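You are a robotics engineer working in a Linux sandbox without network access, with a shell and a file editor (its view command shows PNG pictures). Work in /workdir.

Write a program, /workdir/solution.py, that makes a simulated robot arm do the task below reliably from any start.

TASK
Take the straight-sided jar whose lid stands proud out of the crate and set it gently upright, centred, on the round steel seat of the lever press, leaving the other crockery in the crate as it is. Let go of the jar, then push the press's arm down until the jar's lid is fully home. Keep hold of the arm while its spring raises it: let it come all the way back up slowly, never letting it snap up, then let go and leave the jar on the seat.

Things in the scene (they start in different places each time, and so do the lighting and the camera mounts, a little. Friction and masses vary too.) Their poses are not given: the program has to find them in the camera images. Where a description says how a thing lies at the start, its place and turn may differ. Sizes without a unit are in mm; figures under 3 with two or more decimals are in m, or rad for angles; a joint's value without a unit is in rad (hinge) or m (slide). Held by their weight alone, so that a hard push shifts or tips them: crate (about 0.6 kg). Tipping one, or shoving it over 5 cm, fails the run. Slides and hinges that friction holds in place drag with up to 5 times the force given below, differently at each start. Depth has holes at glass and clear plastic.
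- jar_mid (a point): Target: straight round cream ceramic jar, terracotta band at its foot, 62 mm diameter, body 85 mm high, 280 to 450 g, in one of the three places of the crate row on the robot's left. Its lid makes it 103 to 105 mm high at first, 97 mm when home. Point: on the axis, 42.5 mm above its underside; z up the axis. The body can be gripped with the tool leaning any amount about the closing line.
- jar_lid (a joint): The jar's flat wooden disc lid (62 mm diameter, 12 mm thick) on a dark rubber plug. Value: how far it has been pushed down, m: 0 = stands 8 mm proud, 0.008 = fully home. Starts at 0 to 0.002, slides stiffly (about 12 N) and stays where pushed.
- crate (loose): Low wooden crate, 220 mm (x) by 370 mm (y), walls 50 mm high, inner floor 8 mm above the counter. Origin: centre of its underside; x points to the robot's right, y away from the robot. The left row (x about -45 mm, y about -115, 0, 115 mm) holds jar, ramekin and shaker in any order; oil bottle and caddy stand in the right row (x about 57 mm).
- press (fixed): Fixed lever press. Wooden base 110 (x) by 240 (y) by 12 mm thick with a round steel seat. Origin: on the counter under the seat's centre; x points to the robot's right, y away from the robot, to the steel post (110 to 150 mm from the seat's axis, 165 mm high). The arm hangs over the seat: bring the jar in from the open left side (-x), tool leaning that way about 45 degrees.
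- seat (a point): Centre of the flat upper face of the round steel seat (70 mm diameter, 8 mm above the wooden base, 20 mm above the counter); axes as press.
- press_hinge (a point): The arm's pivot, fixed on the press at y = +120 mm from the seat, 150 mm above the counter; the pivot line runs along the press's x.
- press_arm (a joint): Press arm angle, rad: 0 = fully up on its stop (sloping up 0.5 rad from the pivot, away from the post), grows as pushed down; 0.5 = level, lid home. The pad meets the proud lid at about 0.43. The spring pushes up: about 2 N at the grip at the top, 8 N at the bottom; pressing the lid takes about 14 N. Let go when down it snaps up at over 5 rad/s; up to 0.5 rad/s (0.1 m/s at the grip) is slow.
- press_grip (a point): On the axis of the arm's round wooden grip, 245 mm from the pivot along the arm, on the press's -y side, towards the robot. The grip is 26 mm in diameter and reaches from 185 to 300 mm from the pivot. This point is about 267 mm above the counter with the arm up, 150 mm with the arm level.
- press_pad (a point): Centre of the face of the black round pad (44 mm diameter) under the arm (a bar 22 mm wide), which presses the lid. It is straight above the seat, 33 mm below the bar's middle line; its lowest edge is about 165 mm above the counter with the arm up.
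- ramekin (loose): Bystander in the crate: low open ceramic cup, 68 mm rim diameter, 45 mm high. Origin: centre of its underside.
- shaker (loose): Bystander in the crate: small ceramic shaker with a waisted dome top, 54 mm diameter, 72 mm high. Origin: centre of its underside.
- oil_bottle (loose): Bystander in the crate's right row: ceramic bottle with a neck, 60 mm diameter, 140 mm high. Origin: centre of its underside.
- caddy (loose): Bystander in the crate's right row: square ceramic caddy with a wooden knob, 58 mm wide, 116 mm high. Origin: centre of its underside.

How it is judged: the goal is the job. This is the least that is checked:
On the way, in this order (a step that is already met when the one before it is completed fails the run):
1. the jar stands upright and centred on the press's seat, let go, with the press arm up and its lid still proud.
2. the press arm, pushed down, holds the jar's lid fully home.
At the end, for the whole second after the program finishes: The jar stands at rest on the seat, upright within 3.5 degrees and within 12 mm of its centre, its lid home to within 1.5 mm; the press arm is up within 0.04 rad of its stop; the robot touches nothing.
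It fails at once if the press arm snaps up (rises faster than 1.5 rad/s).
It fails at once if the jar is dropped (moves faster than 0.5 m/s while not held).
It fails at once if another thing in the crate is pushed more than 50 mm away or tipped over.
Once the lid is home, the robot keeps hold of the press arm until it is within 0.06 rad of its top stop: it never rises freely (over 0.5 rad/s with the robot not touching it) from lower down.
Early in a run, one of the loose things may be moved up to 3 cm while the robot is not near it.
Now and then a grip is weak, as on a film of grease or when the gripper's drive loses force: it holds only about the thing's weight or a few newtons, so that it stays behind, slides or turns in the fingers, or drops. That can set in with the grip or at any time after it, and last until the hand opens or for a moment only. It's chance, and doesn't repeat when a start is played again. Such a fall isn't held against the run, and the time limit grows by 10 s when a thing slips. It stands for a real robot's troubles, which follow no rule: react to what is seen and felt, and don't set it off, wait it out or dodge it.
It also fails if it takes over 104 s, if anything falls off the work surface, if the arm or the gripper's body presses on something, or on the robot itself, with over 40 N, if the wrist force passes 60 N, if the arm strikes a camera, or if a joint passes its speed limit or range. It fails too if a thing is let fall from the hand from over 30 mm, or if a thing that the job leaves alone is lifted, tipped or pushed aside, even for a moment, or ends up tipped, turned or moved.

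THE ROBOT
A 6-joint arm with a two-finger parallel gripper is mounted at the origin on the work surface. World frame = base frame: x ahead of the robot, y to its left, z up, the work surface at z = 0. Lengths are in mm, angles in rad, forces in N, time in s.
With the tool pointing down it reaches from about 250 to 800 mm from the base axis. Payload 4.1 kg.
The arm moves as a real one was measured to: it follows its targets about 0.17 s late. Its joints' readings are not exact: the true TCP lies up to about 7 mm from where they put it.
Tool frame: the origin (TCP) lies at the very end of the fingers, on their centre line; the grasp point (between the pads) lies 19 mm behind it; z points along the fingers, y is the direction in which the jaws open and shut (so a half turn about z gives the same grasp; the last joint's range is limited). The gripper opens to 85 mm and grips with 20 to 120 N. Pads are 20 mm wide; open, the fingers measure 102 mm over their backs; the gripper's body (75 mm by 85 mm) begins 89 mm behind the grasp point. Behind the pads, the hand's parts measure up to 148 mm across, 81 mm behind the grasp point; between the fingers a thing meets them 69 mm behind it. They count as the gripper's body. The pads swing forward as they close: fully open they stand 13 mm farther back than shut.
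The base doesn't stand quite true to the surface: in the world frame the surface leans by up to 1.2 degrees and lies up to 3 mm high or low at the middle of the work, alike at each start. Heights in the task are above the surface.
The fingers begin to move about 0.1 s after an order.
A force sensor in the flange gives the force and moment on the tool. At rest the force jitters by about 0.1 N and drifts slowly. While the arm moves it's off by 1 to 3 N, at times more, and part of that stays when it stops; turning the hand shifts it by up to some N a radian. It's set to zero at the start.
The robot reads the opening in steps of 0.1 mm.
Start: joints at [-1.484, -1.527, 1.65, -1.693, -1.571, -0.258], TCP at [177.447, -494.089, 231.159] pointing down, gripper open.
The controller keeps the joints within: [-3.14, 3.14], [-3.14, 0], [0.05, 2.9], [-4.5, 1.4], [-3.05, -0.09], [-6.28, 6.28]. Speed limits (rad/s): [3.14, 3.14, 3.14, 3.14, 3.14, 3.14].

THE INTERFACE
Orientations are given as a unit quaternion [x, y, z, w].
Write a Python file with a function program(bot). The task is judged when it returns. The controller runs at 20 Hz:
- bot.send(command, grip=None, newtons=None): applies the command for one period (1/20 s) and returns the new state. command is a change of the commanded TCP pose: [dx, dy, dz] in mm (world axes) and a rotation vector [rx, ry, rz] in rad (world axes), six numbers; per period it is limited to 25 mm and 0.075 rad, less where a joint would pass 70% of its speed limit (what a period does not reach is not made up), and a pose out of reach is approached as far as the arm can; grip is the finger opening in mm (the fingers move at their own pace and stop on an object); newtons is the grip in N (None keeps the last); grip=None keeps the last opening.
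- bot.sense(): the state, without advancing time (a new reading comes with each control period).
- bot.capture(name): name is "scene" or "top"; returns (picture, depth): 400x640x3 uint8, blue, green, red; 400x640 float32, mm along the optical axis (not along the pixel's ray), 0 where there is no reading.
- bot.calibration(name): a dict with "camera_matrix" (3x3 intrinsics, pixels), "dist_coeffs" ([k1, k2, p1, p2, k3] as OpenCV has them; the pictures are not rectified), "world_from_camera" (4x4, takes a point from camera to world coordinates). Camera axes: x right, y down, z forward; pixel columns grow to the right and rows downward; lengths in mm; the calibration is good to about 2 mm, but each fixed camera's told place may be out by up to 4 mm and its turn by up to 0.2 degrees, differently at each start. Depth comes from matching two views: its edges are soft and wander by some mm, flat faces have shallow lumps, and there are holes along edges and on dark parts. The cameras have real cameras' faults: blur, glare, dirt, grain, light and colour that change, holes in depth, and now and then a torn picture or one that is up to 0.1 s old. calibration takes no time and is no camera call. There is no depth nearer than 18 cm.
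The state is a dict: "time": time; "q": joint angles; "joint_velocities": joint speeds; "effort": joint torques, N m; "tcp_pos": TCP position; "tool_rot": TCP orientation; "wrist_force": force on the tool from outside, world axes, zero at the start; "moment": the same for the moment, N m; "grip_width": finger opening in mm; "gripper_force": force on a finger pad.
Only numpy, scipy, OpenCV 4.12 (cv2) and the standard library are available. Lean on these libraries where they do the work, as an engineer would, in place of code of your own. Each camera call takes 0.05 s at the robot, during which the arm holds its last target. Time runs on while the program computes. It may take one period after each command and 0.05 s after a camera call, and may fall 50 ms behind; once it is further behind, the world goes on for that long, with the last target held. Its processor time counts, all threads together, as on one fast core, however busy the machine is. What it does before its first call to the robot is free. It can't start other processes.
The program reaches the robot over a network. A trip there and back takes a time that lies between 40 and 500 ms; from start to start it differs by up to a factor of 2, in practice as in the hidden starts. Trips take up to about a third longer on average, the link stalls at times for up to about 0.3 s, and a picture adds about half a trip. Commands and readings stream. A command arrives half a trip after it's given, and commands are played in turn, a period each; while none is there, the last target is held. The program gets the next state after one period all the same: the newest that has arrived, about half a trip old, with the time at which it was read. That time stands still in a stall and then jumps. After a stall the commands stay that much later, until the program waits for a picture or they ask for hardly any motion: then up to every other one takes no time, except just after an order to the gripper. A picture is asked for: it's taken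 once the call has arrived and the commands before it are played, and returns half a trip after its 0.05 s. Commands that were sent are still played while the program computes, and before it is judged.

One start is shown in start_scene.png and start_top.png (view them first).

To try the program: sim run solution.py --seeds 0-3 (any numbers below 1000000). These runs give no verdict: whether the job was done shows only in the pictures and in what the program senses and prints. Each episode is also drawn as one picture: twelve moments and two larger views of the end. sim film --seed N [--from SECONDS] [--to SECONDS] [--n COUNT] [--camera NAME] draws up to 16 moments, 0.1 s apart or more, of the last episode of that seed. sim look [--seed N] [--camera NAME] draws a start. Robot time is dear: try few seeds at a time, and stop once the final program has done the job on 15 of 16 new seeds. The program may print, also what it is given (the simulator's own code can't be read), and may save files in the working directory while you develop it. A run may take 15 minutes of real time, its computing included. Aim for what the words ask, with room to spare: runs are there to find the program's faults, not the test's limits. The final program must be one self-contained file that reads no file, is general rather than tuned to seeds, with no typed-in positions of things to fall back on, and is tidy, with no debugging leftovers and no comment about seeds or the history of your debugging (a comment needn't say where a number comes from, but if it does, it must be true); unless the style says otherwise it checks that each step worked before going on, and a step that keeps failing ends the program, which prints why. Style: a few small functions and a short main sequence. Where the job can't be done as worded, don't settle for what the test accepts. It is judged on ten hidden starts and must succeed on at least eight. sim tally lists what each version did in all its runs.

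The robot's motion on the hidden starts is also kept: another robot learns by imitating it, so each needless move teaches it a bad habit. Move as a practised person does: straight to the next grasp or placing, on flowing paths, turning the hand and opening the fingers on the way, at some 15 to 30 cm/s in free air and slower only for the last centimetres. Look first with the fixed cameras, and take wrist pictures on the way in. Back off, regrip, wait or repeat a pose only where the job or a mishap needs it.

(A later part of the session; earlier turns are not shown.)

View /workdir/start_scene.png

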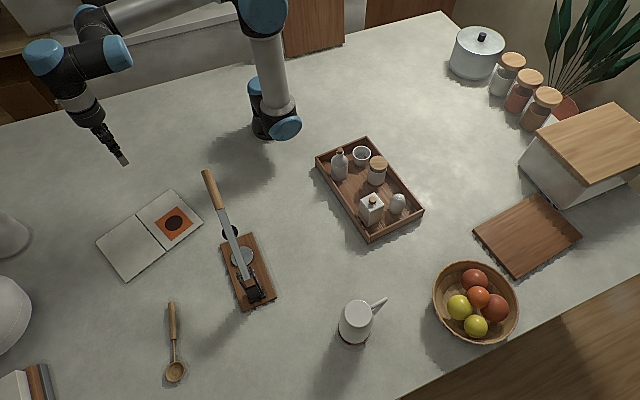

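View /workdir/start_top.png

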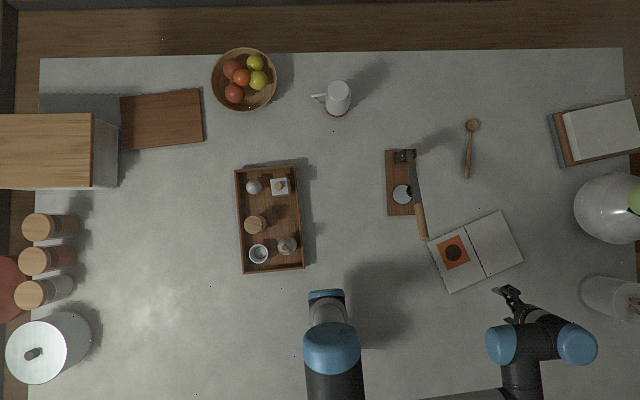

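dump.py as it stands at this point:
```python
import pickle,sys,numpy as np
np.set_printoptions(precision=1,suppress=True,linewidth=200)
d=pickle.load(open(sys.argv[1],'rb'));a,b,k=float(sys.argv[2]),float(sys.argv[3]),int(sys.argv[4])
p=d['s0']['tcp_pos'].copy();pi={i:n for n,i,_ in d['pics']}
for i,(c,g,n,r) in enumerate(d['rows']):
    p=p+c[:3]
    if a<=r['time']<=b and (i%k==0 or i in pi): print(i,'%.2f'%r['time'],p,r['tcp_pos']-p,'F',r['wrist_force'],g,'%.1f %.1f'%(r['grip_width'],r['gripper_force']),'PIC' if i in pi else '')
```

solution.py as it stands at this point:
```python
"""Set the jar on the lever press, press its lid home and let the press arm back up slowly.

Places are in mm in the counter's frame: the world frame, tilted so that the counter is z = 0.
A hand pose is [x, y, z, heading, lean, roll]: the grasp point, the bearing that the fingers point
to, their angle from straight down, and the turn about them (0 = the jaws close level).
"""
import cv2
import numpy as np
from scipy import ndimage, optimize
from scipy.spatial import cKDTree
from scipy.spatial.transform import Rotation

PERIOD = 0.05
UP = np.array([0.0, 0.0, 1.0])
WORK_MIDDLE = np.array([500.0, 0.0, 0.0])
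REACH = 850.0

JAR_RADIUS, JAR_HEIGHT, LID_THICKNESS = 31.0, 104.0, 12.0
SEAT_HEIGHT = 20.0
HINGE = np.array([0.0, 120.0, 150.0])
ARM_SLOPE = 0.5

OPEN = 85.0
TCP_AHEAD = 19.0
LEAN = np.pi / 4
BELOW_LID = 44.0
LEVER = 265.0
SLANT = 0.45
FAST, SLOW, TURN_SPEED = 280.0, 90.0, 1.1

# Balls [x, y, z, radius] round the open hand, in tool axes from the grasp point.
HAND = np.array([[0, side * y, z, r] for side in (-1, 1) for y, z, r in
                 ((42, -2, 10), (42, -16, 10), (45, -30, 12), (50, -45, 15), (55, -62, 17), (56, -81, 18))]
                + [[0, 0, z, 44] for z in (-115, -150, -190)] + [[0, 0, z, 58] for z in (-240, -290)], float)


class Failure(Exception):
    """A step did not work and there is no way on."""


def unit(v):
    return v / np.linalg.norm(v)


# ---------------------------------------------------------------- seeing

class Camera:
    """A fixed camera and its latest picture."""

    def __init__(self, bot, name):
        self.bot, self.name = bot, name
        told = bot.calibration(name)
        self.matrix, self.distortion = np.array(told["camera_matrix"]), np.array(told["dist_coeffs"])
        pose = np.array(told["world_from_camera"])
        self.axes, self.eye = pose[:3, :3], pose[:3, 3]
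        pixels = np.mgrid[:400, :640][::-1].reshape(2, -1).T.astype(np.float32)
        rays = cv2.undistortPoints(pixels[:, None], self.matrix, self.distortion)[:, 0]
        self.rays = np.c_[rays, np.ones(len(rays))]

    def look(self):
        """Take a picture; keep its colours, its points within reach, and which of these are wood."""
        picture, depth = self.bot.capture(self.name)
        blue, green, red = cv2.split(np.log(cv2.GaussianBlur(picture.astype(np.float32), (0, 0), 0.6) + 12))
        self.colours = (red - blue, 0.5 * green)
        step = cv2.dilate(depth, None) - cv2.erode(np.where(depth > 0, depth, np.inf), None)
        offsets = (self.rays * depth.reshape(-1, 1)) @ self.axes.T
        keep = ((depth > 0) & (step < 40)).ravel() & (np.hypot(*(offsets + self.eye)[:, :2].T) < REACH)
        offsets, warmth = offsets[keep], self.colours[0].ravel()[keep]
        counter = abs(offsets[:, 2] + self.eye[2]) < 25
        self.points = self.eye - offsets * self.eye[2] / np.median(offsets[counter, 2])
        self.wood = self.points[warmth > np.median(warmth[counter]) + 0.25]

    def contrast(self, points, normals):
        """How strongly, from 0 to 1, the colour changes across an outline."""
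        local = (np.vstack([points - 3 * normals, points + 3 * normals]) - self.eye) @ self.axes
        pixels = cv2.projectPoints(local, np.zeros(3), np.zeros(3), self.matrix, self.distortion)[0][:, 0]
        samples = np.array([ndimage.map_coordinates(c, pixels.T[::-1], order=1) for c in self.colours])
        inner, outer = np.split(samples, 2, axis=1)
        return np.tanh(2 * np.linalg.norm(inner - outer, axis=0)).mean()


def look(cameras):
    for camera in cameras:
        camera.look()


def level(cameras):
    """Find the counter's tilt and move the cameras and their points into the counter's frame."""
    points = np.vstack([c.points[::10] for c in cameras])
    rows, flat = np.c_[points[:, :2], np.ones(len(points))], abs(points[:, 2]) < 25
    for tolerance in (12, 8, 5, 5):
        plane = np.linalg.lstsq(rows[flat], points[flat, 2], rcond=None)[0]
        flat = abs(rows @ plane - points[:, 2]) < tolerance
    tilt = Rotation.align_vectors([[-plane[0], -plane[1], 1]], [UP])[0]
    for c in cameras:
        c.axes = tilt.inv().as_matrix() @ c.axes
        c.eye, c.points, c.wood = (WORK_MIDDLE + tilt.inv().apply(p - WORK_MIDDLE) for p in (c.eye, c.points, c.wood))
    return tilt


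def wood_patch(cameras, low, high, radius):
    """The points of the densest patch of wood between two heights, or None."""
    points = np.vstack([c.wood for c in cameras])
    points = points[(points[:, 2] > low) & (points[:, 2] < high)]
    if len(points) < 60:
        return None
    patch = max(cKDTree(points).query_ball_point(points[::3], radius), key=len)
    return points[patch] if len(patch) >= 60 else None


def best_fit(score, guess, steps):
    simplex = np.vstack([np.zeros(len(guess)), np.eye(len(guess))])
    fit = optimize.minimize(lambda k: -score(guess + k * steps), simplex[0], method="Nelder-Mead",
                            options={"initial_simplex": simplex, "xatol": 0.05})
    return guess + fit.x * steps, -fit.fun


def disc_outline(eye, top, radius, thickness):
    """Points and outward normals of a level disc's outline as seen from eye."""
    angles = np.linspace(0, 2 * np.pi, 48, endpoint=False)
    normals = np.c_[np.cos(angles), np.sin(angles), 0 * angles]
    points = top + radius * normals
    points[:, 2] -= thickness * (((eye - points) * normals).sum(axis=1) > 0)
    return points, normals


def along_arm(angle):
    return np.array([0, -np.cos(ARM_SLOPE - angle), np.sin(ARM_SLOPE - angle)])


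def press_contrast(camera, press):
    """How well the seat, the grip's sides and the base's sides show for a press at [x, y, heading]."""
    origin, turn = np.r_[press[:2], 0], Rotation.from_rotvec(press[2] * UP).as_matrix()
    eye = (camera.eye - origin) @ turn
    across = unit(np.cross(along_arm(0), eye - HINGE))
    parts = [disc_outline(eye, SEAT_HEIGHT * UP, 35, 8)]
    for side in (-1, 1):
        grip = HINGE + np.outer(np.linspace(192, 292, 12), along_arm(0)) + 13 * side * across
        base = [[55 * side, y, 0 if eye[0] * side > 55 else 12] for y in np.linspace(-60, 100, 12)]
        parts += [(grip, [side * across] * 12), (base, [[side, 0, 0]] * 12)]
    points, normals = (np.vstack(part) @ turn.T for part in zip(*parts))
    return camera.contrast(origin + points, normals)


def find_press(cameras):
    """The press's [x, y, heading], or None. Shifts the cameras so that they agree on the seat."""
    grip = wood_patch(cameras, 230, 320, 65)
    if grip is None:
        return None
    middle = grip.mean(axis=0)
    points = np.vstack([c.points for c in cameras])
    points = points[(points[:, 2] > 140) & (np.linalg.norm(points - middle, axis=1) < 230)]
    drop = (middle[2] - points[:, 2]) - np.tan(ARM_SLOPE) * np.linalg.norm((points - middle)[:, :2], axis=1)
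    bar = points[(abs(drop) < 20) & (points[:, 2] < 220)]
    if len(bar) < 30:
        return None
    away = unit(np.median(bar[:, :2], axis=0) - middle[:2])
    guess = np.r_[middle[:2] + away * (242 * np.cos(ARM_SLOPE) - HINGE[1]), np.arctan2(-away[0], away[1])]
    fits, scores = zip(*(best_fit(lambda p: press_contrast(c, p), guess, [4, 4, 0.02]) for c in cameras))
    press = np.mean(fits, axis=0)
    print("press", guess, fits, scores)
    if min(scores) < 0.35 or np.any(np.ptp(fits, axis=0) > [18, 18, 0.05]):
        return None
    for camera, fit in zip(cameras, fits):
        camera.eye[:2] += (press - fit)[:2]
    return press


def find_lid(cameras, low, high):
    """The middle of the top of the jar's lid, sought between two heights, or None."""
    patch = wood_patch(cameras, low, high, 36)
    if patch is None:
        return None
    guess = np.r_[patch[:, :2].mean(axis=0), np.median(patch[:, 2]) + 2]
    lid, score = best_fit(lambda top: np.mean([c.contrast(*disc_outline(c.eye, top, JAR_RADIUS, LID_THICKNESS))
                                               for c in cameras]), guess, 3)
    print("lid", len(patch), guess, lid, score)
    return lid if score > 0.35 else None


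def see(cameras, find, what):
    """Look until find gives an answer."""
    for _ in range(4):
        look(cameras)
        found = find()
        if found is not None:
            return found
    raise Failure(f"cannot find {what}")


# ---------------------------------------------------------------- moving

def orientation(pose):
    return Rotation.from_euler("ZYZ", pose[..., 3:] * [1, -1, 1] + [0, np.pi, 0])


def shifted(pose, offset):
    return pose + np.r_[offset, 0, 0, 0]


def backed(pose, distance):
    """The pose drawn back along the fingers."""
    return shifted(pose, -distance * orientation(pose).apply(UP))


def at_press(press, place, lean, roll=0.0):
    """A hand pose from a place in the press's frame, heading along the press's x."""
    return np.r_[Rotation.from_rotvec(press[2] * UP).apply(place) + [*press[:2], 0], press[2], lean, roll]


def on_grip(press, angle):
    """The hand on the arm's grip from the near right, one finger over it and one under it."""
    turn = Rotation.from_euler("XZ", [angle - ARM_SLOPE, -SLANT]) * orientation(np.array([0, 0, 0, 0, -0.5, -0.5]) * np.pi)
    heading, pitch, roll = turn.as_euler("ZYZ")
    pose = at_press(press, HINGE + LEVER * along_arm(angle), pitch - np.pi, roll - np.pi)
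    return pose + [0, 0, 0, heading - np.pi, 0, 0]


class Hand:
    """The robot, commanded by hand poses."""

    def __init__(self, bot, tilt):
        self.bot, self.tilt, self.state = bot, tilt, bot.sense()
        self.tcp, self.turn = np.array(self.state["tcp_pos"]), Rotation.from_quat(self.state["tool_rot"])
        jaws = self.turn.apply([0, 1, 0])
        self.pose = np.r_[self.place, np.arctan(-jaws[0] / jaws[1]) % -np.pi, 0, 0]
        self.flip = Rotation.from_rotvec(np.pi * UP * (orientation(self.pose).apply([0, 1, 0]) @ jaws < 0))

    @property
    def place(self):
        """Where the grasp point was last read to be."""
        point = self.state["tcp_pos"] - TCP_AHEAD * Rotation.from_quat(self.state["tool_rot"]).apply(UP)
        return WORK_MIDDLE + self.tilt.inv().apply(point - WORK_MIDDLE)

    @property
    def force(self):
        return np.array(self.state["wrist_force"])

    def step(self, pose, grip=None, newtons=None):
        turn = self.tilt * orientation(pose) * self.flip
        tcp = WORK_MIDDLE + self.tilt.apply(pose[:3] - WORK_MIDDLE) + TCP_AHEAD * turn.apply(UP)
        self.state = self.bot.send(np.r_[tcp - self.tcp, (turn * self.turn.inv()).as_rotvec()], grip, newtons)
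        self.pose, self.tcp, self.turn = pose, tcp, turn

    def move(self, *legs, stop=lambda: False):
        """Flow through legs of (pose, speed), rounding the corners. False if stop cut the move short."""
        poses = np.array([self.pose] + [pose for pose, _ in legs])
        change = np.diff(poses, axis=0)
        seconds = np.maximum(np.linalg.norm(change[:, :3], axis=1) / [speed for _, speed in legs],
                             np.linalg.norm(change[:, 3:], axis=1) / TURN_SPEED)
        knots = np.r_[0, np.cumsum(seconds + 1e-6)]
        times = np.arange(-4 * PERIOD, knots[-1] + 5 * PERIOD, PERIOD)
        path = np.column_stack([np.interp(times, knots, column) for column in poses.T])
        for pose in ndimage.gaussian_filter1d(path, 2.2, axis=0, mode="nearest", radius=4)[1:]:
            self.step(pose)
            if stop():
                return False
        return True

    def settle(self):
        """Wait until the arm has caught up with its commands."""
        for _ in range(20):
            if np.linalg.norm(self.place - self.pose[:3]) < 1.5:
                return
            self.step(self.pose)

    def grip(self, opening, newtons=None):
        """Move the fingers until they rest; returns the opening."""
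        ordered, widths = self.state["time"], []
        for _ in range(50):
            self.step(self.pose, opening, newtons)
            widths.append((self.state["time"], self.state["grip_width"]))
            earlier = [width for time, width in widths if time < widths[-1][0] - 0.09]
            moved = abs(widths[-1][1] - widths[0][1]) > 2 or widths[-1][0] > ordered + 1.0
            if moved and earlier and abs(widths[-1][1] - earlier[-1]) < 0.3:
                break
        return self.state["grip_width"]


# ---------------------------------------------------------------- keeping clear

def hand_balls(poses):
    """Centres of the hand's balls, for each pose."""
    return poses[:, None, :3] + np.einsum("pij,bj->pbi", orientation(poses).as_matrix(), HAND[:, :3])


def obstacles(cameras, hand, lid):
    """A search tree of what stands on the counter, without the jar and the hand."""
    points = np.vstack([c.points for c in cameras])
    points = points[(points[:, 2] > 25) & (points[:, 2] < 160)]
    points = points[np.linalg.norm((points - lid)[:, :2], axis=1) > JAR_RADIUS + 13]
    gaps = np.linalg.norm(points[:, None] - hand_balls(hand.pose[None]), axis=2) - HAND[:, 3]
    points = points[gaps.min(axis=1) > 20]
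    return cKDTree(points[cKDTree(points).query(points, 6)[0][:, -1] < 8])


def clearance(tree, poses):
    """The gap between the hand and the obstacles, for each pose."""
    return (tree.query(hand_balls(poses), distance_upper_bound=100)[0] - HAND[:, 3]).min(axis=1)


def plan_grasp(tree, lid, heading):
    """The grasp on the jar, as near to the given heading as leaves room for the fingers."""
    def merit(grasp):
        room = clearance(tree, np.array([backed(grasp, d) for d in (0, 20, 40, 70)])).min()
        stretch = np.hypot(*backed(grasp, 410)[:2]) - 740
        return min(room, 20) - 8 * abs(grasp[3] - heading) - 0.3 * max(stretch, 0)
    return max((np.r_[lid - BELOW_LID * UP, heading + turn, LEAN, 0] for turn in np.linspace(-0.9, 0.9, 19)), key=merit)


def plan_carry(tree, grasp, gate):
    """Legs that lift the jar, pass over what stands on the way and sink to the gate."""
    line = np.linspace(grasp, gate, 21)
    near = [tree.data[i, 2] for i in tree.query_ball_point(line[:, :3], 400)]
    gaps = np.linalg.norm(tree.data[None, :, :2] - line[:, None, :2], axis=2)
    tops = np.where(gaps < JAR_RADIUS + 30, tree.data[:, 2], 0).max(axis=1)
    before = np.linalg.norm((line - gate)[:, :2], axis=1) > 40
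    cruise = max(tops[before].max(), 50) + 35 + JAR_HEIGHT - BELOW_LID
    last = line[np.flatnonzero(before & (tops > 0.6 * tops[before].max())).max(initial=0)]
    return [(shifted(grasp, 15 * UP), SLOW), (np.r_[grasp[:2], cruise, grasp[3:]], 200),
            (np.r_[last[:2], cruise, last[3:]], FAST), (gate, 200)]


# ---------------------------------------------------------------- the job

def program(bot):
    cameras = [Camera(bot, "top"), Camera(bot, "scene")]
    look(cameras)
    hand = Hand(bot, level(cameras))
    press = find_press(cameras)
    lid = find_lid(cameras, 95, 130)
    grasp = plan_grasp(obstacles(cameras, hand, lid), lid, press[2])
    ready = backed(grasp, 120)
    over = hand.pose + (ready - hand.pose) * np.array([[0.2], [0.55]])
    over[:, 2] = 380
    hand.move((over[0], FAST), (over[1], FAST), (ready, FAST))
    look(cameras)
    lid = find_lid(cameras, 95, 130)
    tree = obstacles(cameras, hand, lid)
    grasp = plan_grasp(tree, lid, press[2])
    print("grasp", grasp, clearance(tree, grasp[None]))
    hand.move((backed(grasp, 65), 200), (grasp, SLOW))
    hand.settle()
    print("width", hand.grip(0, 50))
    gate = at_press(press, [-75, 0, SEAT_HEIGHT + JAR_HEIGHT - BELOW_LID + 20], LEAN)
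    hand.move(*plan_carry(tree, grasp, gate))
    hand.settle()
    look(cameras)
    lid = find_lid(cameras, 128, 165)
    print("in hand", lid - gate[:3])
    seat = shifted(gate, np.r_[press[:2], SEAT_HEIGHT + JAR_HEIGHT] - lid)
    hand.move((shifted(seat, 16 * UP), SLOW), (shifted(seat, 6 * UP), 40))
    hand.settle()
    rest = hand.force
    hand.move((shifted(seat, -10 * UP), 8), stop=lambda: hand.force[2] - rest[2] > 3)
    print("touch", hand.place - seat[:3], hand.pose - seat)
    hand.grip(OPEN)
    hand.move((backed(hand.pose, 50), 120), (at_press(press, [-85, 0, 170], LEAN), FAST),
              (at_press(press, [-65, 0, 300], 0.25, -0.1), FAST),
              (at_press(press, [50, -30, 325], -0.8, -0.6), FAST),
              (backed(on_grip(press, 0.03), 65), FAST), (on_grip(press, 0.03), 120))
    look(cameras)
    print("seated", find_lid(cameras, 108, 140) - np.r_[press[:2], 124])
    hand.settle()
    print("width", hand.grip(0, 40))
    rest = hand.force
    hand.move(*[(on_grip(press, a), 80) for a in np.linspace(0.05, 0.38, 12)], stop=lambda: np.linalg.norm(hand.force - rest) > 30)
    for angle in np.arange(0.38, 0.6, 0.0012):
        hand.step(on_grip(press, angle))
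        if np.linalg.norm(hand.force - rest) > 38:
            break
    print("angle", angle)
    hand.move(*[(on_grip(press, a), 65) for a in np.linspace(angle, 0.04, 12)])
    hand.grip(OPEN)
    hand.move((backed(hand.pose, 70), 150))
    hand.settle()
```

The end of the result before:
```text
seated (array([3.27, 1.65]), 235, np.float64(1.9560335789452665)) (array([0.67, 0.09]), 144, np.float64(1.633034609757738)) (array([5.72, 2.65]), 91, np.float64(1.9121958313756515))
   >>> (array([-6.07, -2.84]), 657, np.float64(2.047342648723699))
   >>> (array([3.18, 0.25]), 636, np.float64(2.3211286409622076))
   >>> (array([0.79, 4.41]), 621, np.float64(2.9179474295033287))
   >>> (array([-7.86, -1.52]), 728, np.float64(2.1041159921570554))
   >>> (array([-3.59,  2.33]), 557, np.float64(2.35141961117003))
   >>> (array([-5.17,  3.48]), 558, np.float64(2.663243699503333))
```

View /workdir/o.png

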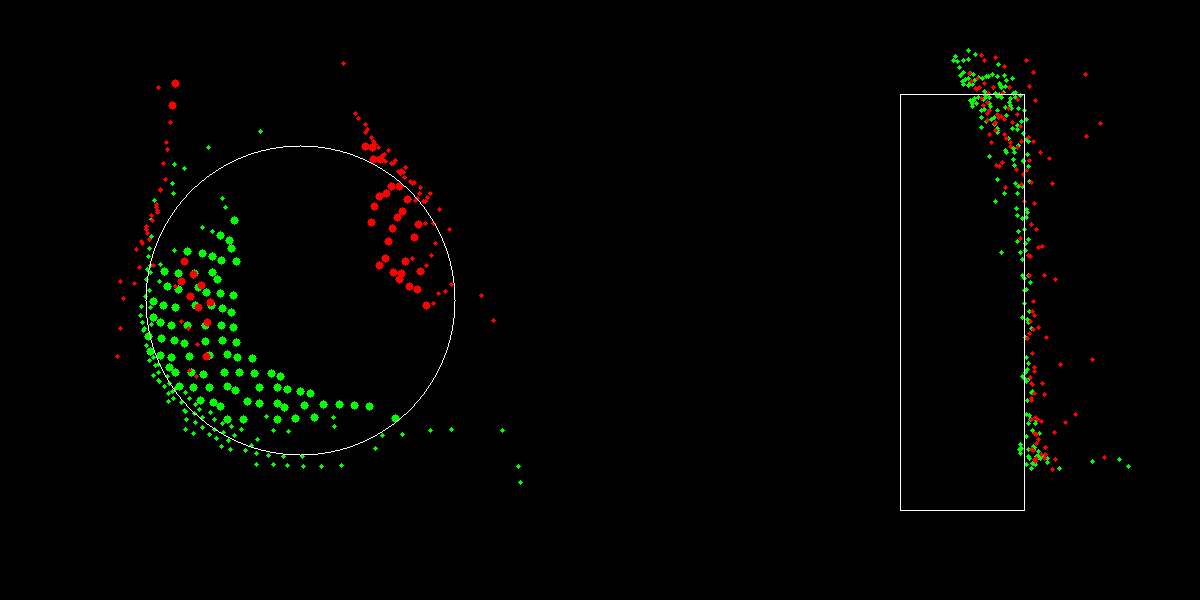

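```bash
cd /workdir; python3 - <<'E'
s=open('solution.py').read()
s=s.replace("SLANT = 0.45\n","GRIP_HEADING = -2.05\n").replace("[angle - ARM_SLOPE, -SLANT]","[angle - ARM_SLOPE, GRIP_HEADING - press[2]]")
a=s.index("    guess = np.r_[patch[:, :2].mean");b=s.index("def see(")
s=s[:a]+'''    height = np.median(patch[:, 2]) + 3
    middle, score = best_fit(lambda xy: np.mean([
        c.contrast(*disc_outline(c.eye, np.r_[xy, height], JAR_RADIUS, LID_THICKNESS)) for c in cameras]),
        patch[:, :2].mean(axis=0), 3)
    print("lid", len(patch), patch.mean(0), middle, height, score)
    return np.r_[middle, height] if score > 0.3 else None


'''+s[b:]
a=s.index("    def settle(");b=s.index("    def grip(")
s=s[:a]+'''    def hold(self, periods):
        for _ in range(periods):
            self.step(self.pose)

    def push(self, pose_at, start, end, newtons, limit):
        """Feel along pose_at(mm) until the force up on the hand has grown by newtons; returns the mm, or None.

        Travel that is ordered but not yet felt is kept so short that even a hard stop stays under limit.
        """
        rest, unfelt, travel, read_at = self.force[2], deque([0.0], UNFELT_PERIODS), start, None
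        while travel < end:
            load = self.force[2] - rest
            if load > newtons:
                return travel
            if self.state["time"] != read_at:
                read_at = self.state["time"]
                room = (limit - load) / STIFFNESS
                unfelt.append(np.clip(room - sum(unfelt) + unfelt[0], 0, room / UNFELT_PERIODS * 1.1))
                travel += unfelt[-1]
            self.step(pose_at(travel))
        return None

'''+s[b:]
s=s.replace("import cv2\n","from collections import deque\n\nimport cv2\n").replace("FAST, SLOW,","STIFFNESS, UNFELT_PERIODS = 8.0, 9\nFAST, SLOW,")
a=s.index("    hand.move((backed(grasp, 65)")
s=s[:a]+'''    hand.move((backed(grasp, 65), 200), (grasp, SLOW))
    hand.hold(1)
    print("width", hand.grip(0, 50))
    gate = at_press(press, [-75, 0, SEAT_HEIGHT + JAR_HEIGHT - BELOW_LID + 20], LEAN)
    if not hand.move(*plan_carry(tree, grasp, gate), stop=lambda: hand.state["grip_width"] < 50):
        hand.hold(20)
        look(cameras)
        raise Failure("slipped")
    hand.hold(4)
    look(cameras)
    lid = find_lid(cameras, 120, 165)
    print("in hand", lid - gate[:3])
    seat = shifted(gate, np.r_[press[:2], SEAT_HEIGHT + JAR_HEIGHT] - lid)
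    hand.move((shifted(seat, 16 * UP), SLOW), (shifted(seat, 6 * UP), 50))
    print("touch", hand.push(lambda mm: shifted(seat, -mm * UP), -6, 15, 3, 30), hand.place - seat[:3])
    hand.grip(OPEN)
    top = on_grip(press, 0.03)
    hand.move((backed(hand.pose, 55), 120), (at_press(press, [-85, -20, 175], LEAN), FAST),
              (at_press(press, [-80, -110, 300], 0.2, -0.2), FAST),
              (at_press(press, [-10, -170, 345], -0.5, -0.6) + [0, 0, 0, (top[3] - press[2]) / 2, 0, 0], FAST),
              (backed(top, 65), FAST), (top, 120))
    look(cameras)
    rest = hand.force
    print("width", hand.grip(0, 40), hand.force - rest)
    hand.move(*[(on_grip(press, a), 90) for a in np.linspace(0.05, 0.40, 12)], stop=lambda: np.linalg.norm(hand.force - rest) > 30)
    hand.hold(3)
    print("low", hand.force - rest)
    angle = hand.push(lambda mm: on_grip(press, mm / LEVER), 0.40 * LEVER, 0.68 * LEVER, 32, 38) / LEVER
    print("angle", angle)
    hand.move(*[(on_grip(press, a), 70) for a in np.linspace(angle, 0.04, 12)])
    hand.hold(4)
    print("up", hand.force - rest)
    hand.grip(OPEN)
    hand.move((backed(hand.pose, 70), 150))
    hand.hold(4)
    look(cameras)
'''
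open('solution.py','w').write(s)
E
cat solution.py wrap.py > dev.py; sim run dev.py --seeds 1-6
```

```text
seed 1: ran (31.22 s, 0.14 s of it while the program computed)
  peaks (forces smoothed over 0.04 s; joint_speed as a share of its limit): {'wrist_N': 46.11, 'joint_speed': 0.38}
  printed:
    press [ 486.6  -147.17   -1.5 ] (array([ 484.62, -142.25,   -1.48]), array([ 486.02, -147.86,   -1.48])) (np.float64(0.5751244425773621), np.float64(0.6563364267349243))
    lid 407 [511.51 197.97 107.52] [510.28 198.98] 111.29741833235741 0.5133172869682312
    lid 390 [511.59 196.35 108.64] [510.47 198.73] 112.72252047061073 0.5142063498497009
    grasp [510.47 198.73  68.72  -1.48   0.79   0.  ] [30.29]
    width 58.387
    lid 467 [480.7  -72.04 137.05] [479.35 -71.62] 140.93623594239284 0.5678642988204956
    in hand [ 0.65 -1.27 40.94]
    touch 2.729165424220823 [-0.14  0.11 -0.2 ]
    width 23.674 [-4.88 -7.56  4.4 ]
    low [-6.87  4.03  6.48]
    angle 0.5157919924232905
    up [-5.07 -7.25  4.44]
    logs/2_425720.pkl
seed 2: ran (30.27 s, 0.17 s of it while the program computed)
  peaks (forces smoothed over 0.04 s; joint_speed as a share of its limit): {'wrist_N': 49.27, 'joint_speed': 0.4}
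  printed:
    press [ 560.17 -194.48   -1.62] (array([ 558.8 , -196.42,   -1.63]), array([ 550.89, -192.44,   -1.63])) (np.float64(0.6225566267967224), np.float64(0.6900051236152649))
    lid 422 [502.45 208.63 107.89] [499.27 215.42] 111.73940884351745 0.6436831951141357
    lid 440 [501.9  208.87 108.81] [499.49 215.16] 112.3368948884094 0.6387898921966553
    grasp [499.49 215.16  68.34  -1.13   0.79   0.  ] [20.1]
    width 58.653000000000006
    lid 474 [ 564.12 -121.62  140.43] [ 563.76 -123.57] 144.77632276499457 0.6043399572372437
    in hand [ 4.35 -4.   44.78]
    touch -0.06757136354383286 [-0.18  0.16  2.09]
    width 23.541000000000004 [-4.02 -7.63  3.45]
    low [-18.18  -3.27   8.98]
    angle 0.5182554189639683
    up [-4.86 -7.59  3.28]
    logs/1_435411.pkl
seed 3: ran (31.89 s, 0.15 s of it while the program computed)
  peaks (forces smoothed over 0.04 s; joint_speed as a share of its limit): {'wrist_N': 51.92, 'joint_speed': 0.38}
  printed:
    press [ 535.81 -199.34   -1.58] (array([ 533.85, -201.28,   -1.59]), array([ 531.55, -198.93,   -1.59])) (np.float64(0.5736034512519836), np.float64(0.632606565952301))
    lid 406 [523.47 271.41 107.96] [521.38 272.69] 111.65523056642577 0.6123131513595581
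    lid 395 [523.66 270.13 107.72] [521.38 272.14] 111.66406145866677 0.5186989903450012
    grasp [521.38 272.14  67.66  -1.39   0.79   0.  ] [27.6]
    width 58.919000000000004
    lid 512 [ 536.22 -125.83  139.18] [ 536.47 -127.04] 143.25245728953087 0.5853556990623474
    in hand [ 2.36 -1.93 43.25]
    touch 3.7672374594771894 [-0.16  0.1  -0.91]
    width 84.98700000000001 [ 0.03 -0.23 -0.25]
    low [-14.44   3.17   6.98]
    angle 0.5233615164087888
    up [-4.28 -5.93  3.27]
    logs/3_448679.pkl
seed 4: ran (31.47 s, 0.15 s of it while the program computed)
  peaks (forces smoothed over 0.04 s; joint_speed as a share of its limit): {'wrist_N': 47.51, 'joint_speed': 0.43}
  printed:
    press [ 524.67 -119.41   -1.58] (array([ 522.94, -119.88,   -1.59]), array([ 519.02, -118.18,   -1.58])) (np.float64(0.5899072885513306), np.float64(0.6255584955215454))
    lid 349 [446.97 234.7  107.71] [444.88 237.5 ] 111.13110990898478 0.5579737424850464
    lid 374 [447.81 235.57 108.2 ] [446.11 236.78] 112.38542232947867 0.4724336266517639
    grasp [446.11 236.78  68.39  -1.58   0.79   0.  ] [26.24]
    width 59.052
    lid 477 [521.48 -47.57 138.5 ] [519.65 -47.92] 142.6190769389592 0.5978283286094666
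    in hand [-2.39 -3.89 42.62]
    touch 2.913042230297827 [-0.11  0.   -0.16]
    width 23.541000000000004 [-5.   -7.2   5.32]
    low [-3.42  3.21  6.09]
    angle 0.5180677613046767
    up [-5.28 -7.33  5.2 ]
    logs/4_426385.pkl
seed 5: ran (30.69 s, 0.15 s of it while the program computed)
  peaks (forces smoothed over 0.04 s; joint_speed as a share of its limit): {'wrist_N': 43.59, 'joint_speed': 0.39}
  printed:
    press [ 555.79 -228.16   -1.63] (array([ 554.58, -227.61,   -1.64]), array([ 552.48, -229.22,   -1.63])) (np.float64(0.5733168125152588), np.float64(0.6910603046417236))
    lid 383 [497.04 193.23 108.62] [496.96 195.39] 112.6256276166924 0.6108525991439819
    lid 366 [496.7  194.44 109.21] [497.04 195.45] 112.87946298313148 0.6131949424743652
    grasp [497.04 195.45  68.88  -1.23   0.79   0.  ] [17.04]
    width 58.786
    lid 488 [ 560.   -155.    138.46] [ 558.13 -156.28] 142.60438119811317 0.6078418493270874
    in hand [-0.2  -2.71 42.6 ]
    touch 2.301885291073925 [-0.12  0.09 -0.25]
    width 23.408 [-3.04 -5.66  2.75]
    low [-11.16   1.67   4.08]
    angle 0.5216928273100062
    up [-3.57 -5.12  2.99]
    logs/5_434594.pkl
seed 6: ran (30.52 s, 0.12 s of it while the program computed)
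  peaks (forces smoothed over 0.04 s; joint_speed as a share of its limit): {'wrist_N': 45.19, 'joint_speed': 0.42}
  printed:
    press [ 538.49 -269.14   -1.51] (array([ 535.18, -272.07,   -1.52]), array([ 535.42, -269.31,   -1.52])) (np.float64(0.6517770290374756), np.float64(0.6389539241790771))
    lid 400 [527.99 147.76 107.93] [527.99 150.76] 111.67773876125828 0.6411124467849731
    lid 376 [529.34 147.43 109.  ] [528.03 150.97] 112.86146106522483 0.6435856223106384
    grasp [528.03 150.97  68.86  -1.52   0.79   0.  ] [25.52]
    width 58.653000000000006
    lid 501 [ 533.46 -199.02  138.01] [ 533.45 -199.39] 142.44370367967122 0.6098619699478149
    in hand [ 1.76 -3.61 42.44]
    touch 2.7040235337345524 [-0.11  0.07 -0.8 ]
    width 23.541000000000004 [-3.09 -5.63  3.29]
    low [-15.92   1.89   7.15]
    angle 0.524719992514777
    up [-3.53 -5.5   3.49]
    logs/6_462649.pkl
seed 1 drawn, picture: /workdir/pics/film_13_1.png
seed 2 drawn, picture: /workdir/pics/film_13_2.png
seed 3 drawn, picture: /workdir/pics/film_13_3.png
seed 4 drawn, picture: /workdir/pics/film_13_4.png
seed 5 drawn, picture: /workdir/pics/film_13_5.png
seed 6 drawn, picture: /workdir/pics/film_13_6.png
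6 run
```

```bash
cd /workdir; python3 dump.py logs/3_* 18.5 40 3; python3 - <<'E'
import pickle,glob,cv2,numpy as np
from solution import *
T=[]
class B:
    def __init__(s,d):s.d=d;s.i=0
    def calibration(s,n):return s.d['cal'][n]
    def capture(s,n):s.i+=1;return s.d['pics'][s.i-1][2]
for f in sorted(glob.glob('logs/*'))[1:]:
    d=pickle.load(open(f,'rb'));b=B(d);C=[Camera(b,'top'),Camera(b,'scene')];look(C);level(C);p=find_press(C);row=[]
    for k in (4,5,6,7):
        c=C[k%2];u=cv2.projectPoints(((np.r_[p[:2],70]-c.eye)@c.axes)[None],np.zeros(3),np.zeros(3),c.matrix,c.distortion)[0].ravel().astype(int)
        if k<6:u[0]+=(-15,20)[k%2]
        row.append(cv2.resize(d['pics'][k][2][0][u[1]-24:u[1]+24,u[0]-30:u[0]+30],None,fx=6,fy=6,interpolation=cv2.INTER_CUBIC))
    T.append(np.hstack(row))
cv2.imwrite('o.png',np.vstack(T))
E
```

View /workdir/o.png

```text
324 18.63 [ 415.7 -203.9  269.2] [-18.2 -28.3  10.6] F [-1.4 -1.6  1.1] None 85.0 0.0 
327 18.78 [ 422.  -190.2  266.3] [-17.9 -36.2   8.7] F [-1.6 -1.7  0.6] None 85.0 0.0 
330 18.93 [ 424.8 -184.1  264.9] [-13.5 -28.9   6.4] F [-1.2 -1.7  1.6] None 85.0 0.0 
333 19.85 [ 425.1 -183.4  264.8] [-0.  0.  0.] F [-1.1 -1.7  1.3] 0 85.0 0.0 PIC
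336 20.00 [ 425.1 -183.4  264.8] [-0. -0.  0.] F [-1.4 -1.2  1.7] 0 85.0 0.0 
339 20.14 [ 424.8 -183.4  264.2] [ 0.3 -0.   0.6] F [-1.2 -1.3  1.1] None 84.5 0.0 
342 20.31 [ 422.5 -183.3  259.4] [ 2.6 -0.1  5.4] F [-1.2 -1.4  1.6] None 60.4 0.0 
345 20.46 [ 417.9 -183.2  249. ] [ 7.2 -0.3 15.6] F [-0.9 -1.9  1. ] None 37.9 0.0 
348 20.60 [ 413.  -183.   236.8] [10.7 -0.7 25.6] F [-5.9 -6.9  5.7] None 23.4 41.1 
351 20.76 [ 408.8 -182.8  224.5] [11.3 -0.7 30.4] F [-9.7 -7.3  6.7] None 23.4 41.2 
354 20.90 [ 405.2 -182.6  211.9] [10.3 -0.6 32.8] F [-11.4  -5.2   8.9] None 23.4 41.1 
357 21.05 [ 402.3 -182.4  199.2] [ 8.7 -0.5 33.6] F [-13.6  -3.9   7.9] None 23.4 41.1 
360 21.20 [ 400.  -182.3  186.6] [ 6.8 -0.3 33.9] F [-13.3  -2.3   8.9] None 23.4 41.0 
363 21.34 [ 398.7 -182.2  177.3] [ 4.9 -0.1 31.3] F [-16.2  -1.1   7.9] None 23.4 40.9 
366 21.51 [ 398.3 -182.1  174.4] [ 2.1  0.2 20.1] F [-16.9   1.    9.6] None 23.4 40.8 
369 21.66 [ 398.3 -182.1  174.3] [0.2 0.4 9.2] F [-17.1   1.4   8.6] None 23.4 40.7 
372 21.81 [ 398.2 -182.1  173.2] [-0.6  0.5  3.9] F [-15.3   1.4   8.5] None 23.4 40.7 
375 21.96 [ 398.  -182.1  171.5] [-0.7  0.6  3.7] F [-15.4   1.5   8. ] None 23.4 40.7 
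378 22.11 [ 397.9 -182.1  169.8] [-0.6  0.6  4.6] F [-14.8   1.2   8.2] None 23.4 40.7 
381 22.25 [ 397.8 -182.1  168.5] [-0.6  0.6  4.5] F [-15.5   2.1   8.2] None 23.4 40.7 
384 22.40 [ 397.7 -182.1  166.9] [-0.7  0.6  4.5] F [-16.    2.2   8.1] None 23.4 40.7 
387 22.56 [ 397.5 -182.   165.2] [-0.7  0.6  4.7] F [-15.6   2.2   8.3] None 23.4 40.7 
390 22.70 [ 397.5 -182.   164. ] [-0.8  0.6  4.5] F [-15.9   2.4   8.5] None 23.4 40.6 
393 22.86 [ 397.4 -182.   162.3] [-0.8  0.7  4.4] F [-15.5   2.6   7.8] None 23.4 40.6 
396 23.01 [ 397.3 -182.   160.6] [-0.8  0.7  4.7] F [-15.4   2.5   8.1] None 23.4 40.6 
399 23.16 [ 397.2 -182.   159.3] [-0.9  0.7  4.5] F [-16.    2.2  11. ] None 23.4 40.8 
402 23.31 [ 397.2 -182.   158.2] [-0.9  0.7  4.1] F [-15.7   2.4  12.5] None 23.4 40.8 
405 23.46 [ 397.1 -182.   156.7] [-1.   0.7  4.2] F [-16.1   2.6  12.4] None 23.4 40.8 
408 23.61 [ 397.1 -181.9  155.2] [-1.   0.7  4.5] F [-16.2   2.5  12.4] None 23.4 40.8 
411 23.76 [ 397.  -181.9  154.1] [-1.   0.8  4.2] F [-16.4   3.1  12.5] None 23.4 40.8 
414 23.90 [ 397.  -181.9  152.6] [-1.   0.8  4.4] F [-16.5   3.3  13. ] None 23.4 40.8 
417 24.06 [ 397.  -181.9  151.1] [-1.1  0.8  4.5] F [-16.8   3.5  12.4] None 23.4 40.8 
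420 24.20 [ 397.  -181.9  149.9] [-1.1  0.8  4.4] F [-16.9   3.4  12.5] None 23.4 40.8 
423 24.36 [ 397.  -181.9  148.4] [-1.1  0.8  4.4] F [-17.3   3.5  12.4] None 23.4 40.8 
426 24.50 [ 397.  -181.9  147. ] [-1.2  0.8  4.5] F [-17.4   3.8  12.9] None 23.4 40.8 
429 24.65 [ 397.  -181.9  145.9] [-1.2  0.8  4.3] F [-17.    3.8  12.8] None 23.4 40.8 
432 24.81 [ 397.  -181.8  144.4] [-1.2  0.9  4.3] F [-17.7   4.   12.7] None 23.4 40.8 
435 24.95 [ 397.  -181.8  143. ] [-1.3  0.9  4.6] F [-17.7   4.2  13.6] None 23.4 40.8 
438 25.11 [ 397.  -181.8  142.7] [-1.3  0.9  4. ] F [-18.    1.4  28. ] None 23.4 41.8 
441 25.26 [ 397.  -181.8  142.7] [-1.3  0.9  3.3] F [-18.   -1.8  41.6] None 23.4 43.1 
444 25.41 [ 397.  -181.8  144. ] [-1.3  1.   1.7] F [-18.   -2.3  49.3] None 23.4 43.9 
447 25.55 [ 397.1 -181.9  150. ] [-1.3  1.  -4.4] F [-18.1  -2.5  50.9] None 23.4 44.1 
450 25.71 [ 397.3 -182.   159.6] [ -1.6   1.1 -13.8] F [-17.9  -0.9  42.3] None 23.4 43.2 
453 25.86 [ 398.  -182.1  169.8] [ -2.3   1.2 -22.1] F [-16.6   6.3   6.5] None 23.4 40.6 
456 26.01 [ 399.1 -182.2  179.9] [ -3.1   1.1 -25.2] F [-18.    5.2   6.3] None 23.4 40.7 
459 26.16 [ 400.5 -182.3  189.9] [ -4.1   1.1 -25.7] F [-17.    3.5   7.9] None 23.4 40.8 
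462 26.31 [ 402.4 -182.4  199.9] [ -5.1   1.  -25.7] F [-15.9   1.8   7.5] None 23.4 40.9 
465 26.45 [ 404.7 -182.6  209.8] [ -6.1   0.9 -26.1] F [-15.5   1.5   7.6] None 23.4 40.9 
468 26.60 [ 407.3 -182.7  219.6] [ -7.    0.8 -25.9] F [-14.8  -0.8   8.6] None 23.4 41.0 
471 26.76 [ 410.3 -182.9  229.3] [ -7.9   0.7 -25.1] F [-13.7  -1.3   7.5] None 23.4 41.0 
474 26.91 [ 413.8 -183.   238.9] [ -8.8   0.6 -24.9] F [-13.   -2.2   7.5] None 23.4 41.1 
477 27.06 [ 417.6 -183.2  248.3] [ -9.7   0.5 -24.6] F [-11.8  -3.9   7.2] None 23.4 41.1 
480 27.21 [ 421.3 -183.3  256.9] [-10.2   0.4 -23.5] F [-11.6  -4.1   6.5] None 23.4 41.2 
483 27.36 [ 423.6 -183.4  261.6] [ -8.7   0.3 -18.8] F [-10.2  -4.8   6.5] None 23.4 41.2 
486 27.50 [ 424.  -183.4  262.5] [ -5.5   0.  -11.1] F [-8.5 -5.6  5. ] None 23.4 41.2 
489 27.66 [ 424.  -183.4  262.5] [-2.1 -0.1 -3.8] F [-6.3 -6.8  5.2] None 23.4 41.2 
492 27.81 [ 424.  -183.4  262.5] [-0.6 -0.2 -0.8] F [-5.3 -6.9  4.2] 85.0 23.4 41.2 
495 27.96 [ 424.  -183.4  262.5] [-0.2 -0.2 -0.1] F [-4.9 -6.8  4.2] 85.0 23.4 41.1 
498 28.11 [ 424.  -183.4  262.5] [ 0. -0.  0.] F [ 0.3 -0.2  1.8] 85.0 31.9 1.1 
501 28.26 [ 424.  -183.4  262.5] [0. 0. 0.] F [-1.5 -1.3  0.9] 85.0 54.4 0.0 
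504 28.41 [ 424.  -183.4  262.5] [-0. -0.  0.] F [-1.5 -1.3  0.9] 85.0 76.9 0.0 
507 28.55 [ 424.  -183.4  262.5] [-0. -0.  0.] F [-1.3 -1.1  1. ] 85.0 85.0 0.0 
510 28.71 [ 423.5 -184.4  262.7] [ 0.5  1.  -0.2] F [-1.3 -1.1  1. ] None 85.0 0.0 
513 28.86 [ 419.7 -192.6  264.5] [ 4.3  9.2 -2. ] F [-1.3 -1.5  1.1] None 85.0 0.0 
516 29.01 [ 411.5 -210.1  268.2] [12.2 26.3 -5.6] F [-0.9 -1.   0.9] None 85.0 0.0 
519 29.16 [ 402.6 -229.4  272.3] [19.2 41.5 -8.8] F [-0.6  0.1  0.6] None 85.0 0.0 
522 29.30 [ 396.6 -242.2  275.1] [20.  42.8 -9.1] F [-0.9 -0.4  2.4] None 85.0 0.0 
525 29.45 [ 395.  -245.6  275.8] [13.4 28.4 -6.1] F [-0.4 -0.4  2. ] None 85.0 0.0 
528 29.60 [ 395.  -245.7  275.8] [ 5.8 12.  -2.6] F [-1.4 -0.8  0.9] None 85.0 0.0 
press [ 560.16749502 -194.48464015   -1.62010629] (array([ 558.80483521, -196.41791792,   -1.63397987]), array([ 550.89052732, -192.44329977,   -1.62924351])) (np.float64(0.6225566267967224), np.float64(0.6900051236152649))
press [ 486.60061932 -147.17390956   -1.50210653] (array([ 484.62170442, -142.25083192,   -1.48246008]), array([ 486.01785723, -147.86331072,   -1.48238248])) (np.float64(0.5751244425773621), np.float64(0.6563364267349243))
press [ 535.81004497 -199.33554163   -1.58244683] (array([ 533.85458648, -201.27826691,   -1.58873851]), array([ 531.55281693, -198.93311776,   -1.59020897])) (np.float64(0.5736034512519836), np.float64(0.632606565952301))
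press [ 524.66875905 -119.41366863   -1.58067447] (array([ 522.94182843, -119.87920716,   -1.58966862]), array([ 519.0241179 , -118.17658867,   -1.58007788])) (np.float64(0.5899072885513306), np.float64(0.6255584955215454))
press [ 555.78567772 -228.1578211    -1.627177  ] (array([ 554.58474289, -227.60766107,   -1.63938145]), array([ 552.48354694, -229.22427409,   -1.6302192 ])) (np.float64(0.5733168125152588), np.float64(0.6910603046417236))
press [ 538.48553241 -269.13829044   -1.51187358] (array([ 535.17966707, -272.07402187,   -1.52425146]), array([ 535.42246846, -269.30653532,   -1.52120845])) (np.float64(0.6517770290374756), np.float64(0.6389539241790771))
```

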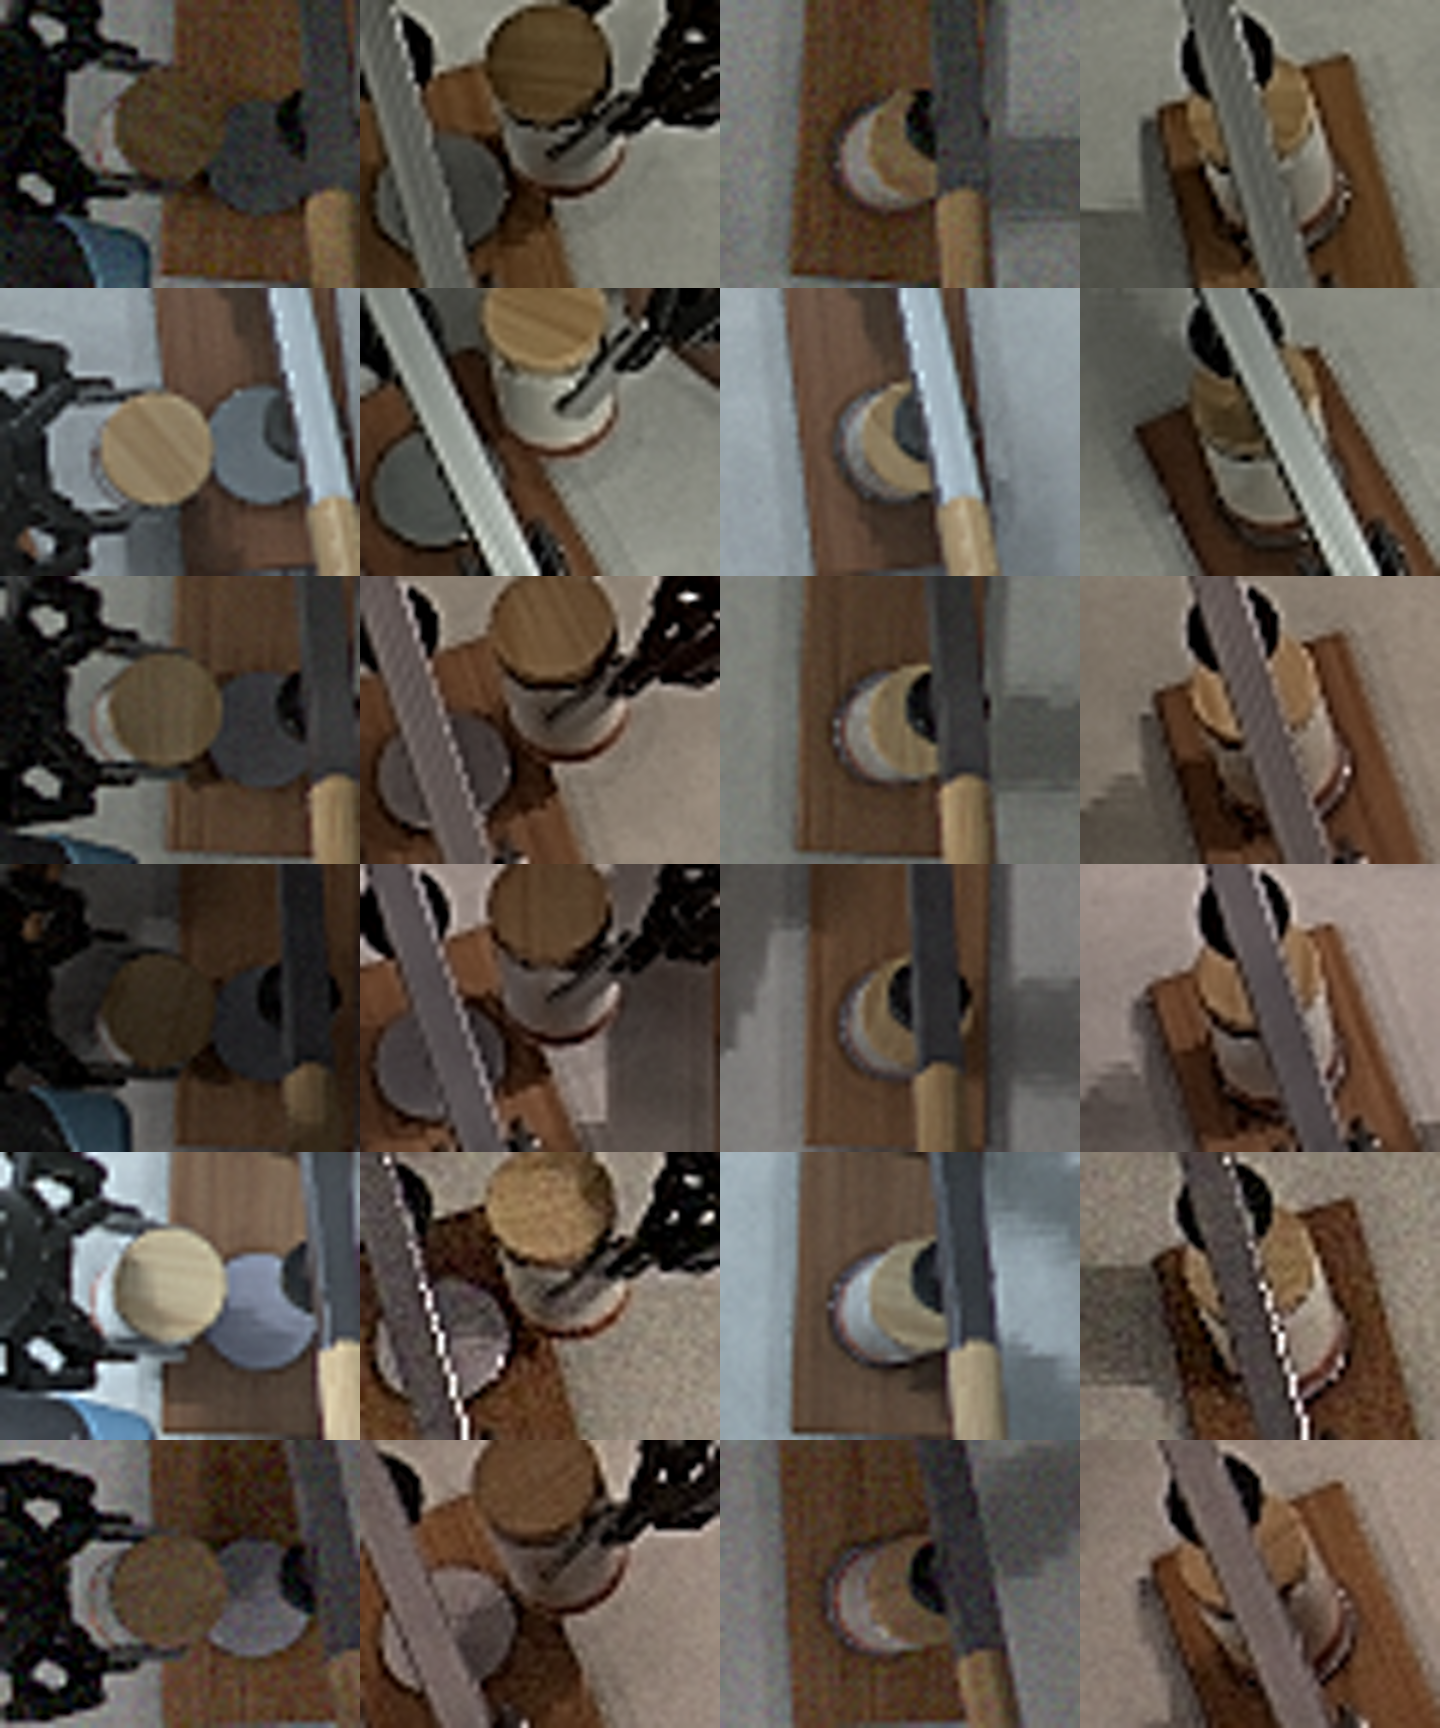

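```bash
cd /workdir; cat > t4.py <<'E'
import pickle,glob,cv2,numpy as np,time,io,contextlib
from solution import *
np.set_printoptions(precision=2,suppress=True,linewidth=200)
class B:
    def __init__(s,d):s.d=d;s.i=0
    def calibration(s,n):return s.d['cal'][n]
    def capture(s,n):s.i+=1;return s.d['pics'][s.i-1][2]
def steps(c,points,normals):
    local = (np.vstack([points - 3 * normals, points + 3 * normals]) - c.eye) @ c.axes
    pixels = cv2.projectPoints(local, np.zeros(3), np.zeros(3), c.matrix, c.distortion)[0][:, 0]
    s = ndimage.map_coordinates(c.colours[0], pixels.T[::-1], order=1)
    a,b=np.split(s,2);return a-b
def body(c,top,foot,lo=9,hi=16):
    to=unit((c.eye-top)*[1,1,0]);side=np.cross(UP,to);a=np.linspace(-1.4,1.4,21)
    n=np.outer(np.cos(a),to)+np.outer(np.sin(a),side);ax=unit(top-foot)
    P=[top-hi*ax+31*n,foot+lo*ax+31*n];N=[n,n];S=[np.ones(21),-np.ones(21)]
    return np.tanh(3*np.concatenate(S)*steps(c,np.vstack(P),np.vstack(N))).mean()
for f in sorted(glob.glob('logs/*')):
    d=pickle.load(open(f,'rb'));b=B(d);C=[Camera(b,'top'),Camera(b,'scene')]
    with contextlib.redirect_stdout(io.StringIO()):
        look(C);level(C);p=find_press(C);b.i=4;look(C);lid=find_lid(C,120,165)
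    h=np.array([np.cos(p[2]),np.sin(p[2]),0]);g=np.arange(-40,41,2.)
    for lo in (6,10):
      s=[np.mean([body(c,lid,lid-104*UP+k*h,lo) for c in C]) for k in g];print(f,'tilt',g[np.argmax(s)],np.round([max(s),np.median(s)],2),end=' ')
    look(C);g=np.arange(-24,25,2.)
    for lo,hi in((6,12),(10,12),(8,16)):
      M=np.array([[np.mean([body(c,np.r_[p[:2]+[x,y],124],np.r_[p[:2]+[x,y],20],lo,hi) for c in C]) for y in g] for x in g]);i=np.unravel_index(M.argmax(),M.shape)
      far=np.hypot(*np.meshgrid(g,g))>8
      print('|',g[list(i)],np.round([M.max(),M[far].max()],2),end='')
    print()
E
python3 t4.py; for f in logs/*; do python3 - $f <<'E'
import pickle,sys,numpy as np
d=pickle.load(open(sys.argv[1],'rb'));F=np.array([r[3]['wrist_force'][2] for r in d['rows']]);i=F.argmax();print(np.round(F[i-80:i+1:5]).astype(int))
E
done
```

```text
logs/0_440645.pkl tilt 2.0 [0.36 0.22] logs/0_440645.pkl tilt 2.0 [0.4  0.22] | [ 0. -2.] [0.29 0.25]| [ 0. -2.] [0.3  0.24]| [ 0. -2.] [0.3  0.24]
logs/1_435411.pkl tilt -20.0 [0.3  0.22] logs/1_435411.pkl tilt 2.0 [0.35 0.23] | [-2. -2.] [0.39 0.29]| [-2. -2.] [0.4  0.28]| [-2. -2.] [0.39 0.3 ]
logs/2_425720.pkl tilt -8.0 [0.3  0.22] logs/2_425720.pkl tilt -4.0 [0.32 0.23] | [-2.  4.] [0.3  0.25]| [-2.  2.] [0.28 0.24]| [-2.  2.] [0.28 0.24]
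logs/3_448679.pkl tilt -16.0 [0.31 0.19] logs/3_448679.pkl tilt -16.0 [0.31 0.19] | [-2. -2.] [0.31 0.18]| [-2. -2.] [0.33 0.17]| [-2. -2.] [0.32 0.18]
logs/4_426385.pkl tilt -26.0 [0.27 0.2 ] logs/4_426385.pkl tilt 0.0 [0.28 0.21] | [-2.  0.] [0.3  0.18]| [-2.  0.] [0.31 0.16]| [-2.  0.] [0.32 0.2 ]
logs/5_434594.pkl tilt 2.0 [0.33 0.19] logs/5_434594.pkl tilt 0.0 [0.43 0.19] | [-2. -2.] [0.31 0.21]| [ 0. -2.] [0.32 0.19]| [-2. -2.] [0.33 0.19]
logs/6_462649.pkl tilt -20.0 [0.31 0.22] logs/6_462649.pkl tilt 2.0 [0.36 0.23] | [-2. -4.] [0.33 0.22]| [-2. -2.] [0.33 0.2 ]| [-2. -4.] [0.33 0.21]
[12 14 17 17 17 16 17 17 17 17 17 17 18 26 37 49 61]
[ 8  8  8  8  8  8  9 13 13 13 12 12 13 13 20 42 46]
[ 4  3  3  4  3  4  8  8  8  8  8  8  9  9 15 36 44]
[10  8  8  8  9  8  8 13 12 12 13 13 13 13 19 42 51]
[ 1  0  0  0  0  0  4  4  5  5  5  5  5  5 12 34 41]
[ 1  1  1  0  1  5  5  5  5  5  5  5  5 13 30 32 36]
[13 12 11 12 12 16 16 16 16 16 16 16 16 21 38 45 47]
```

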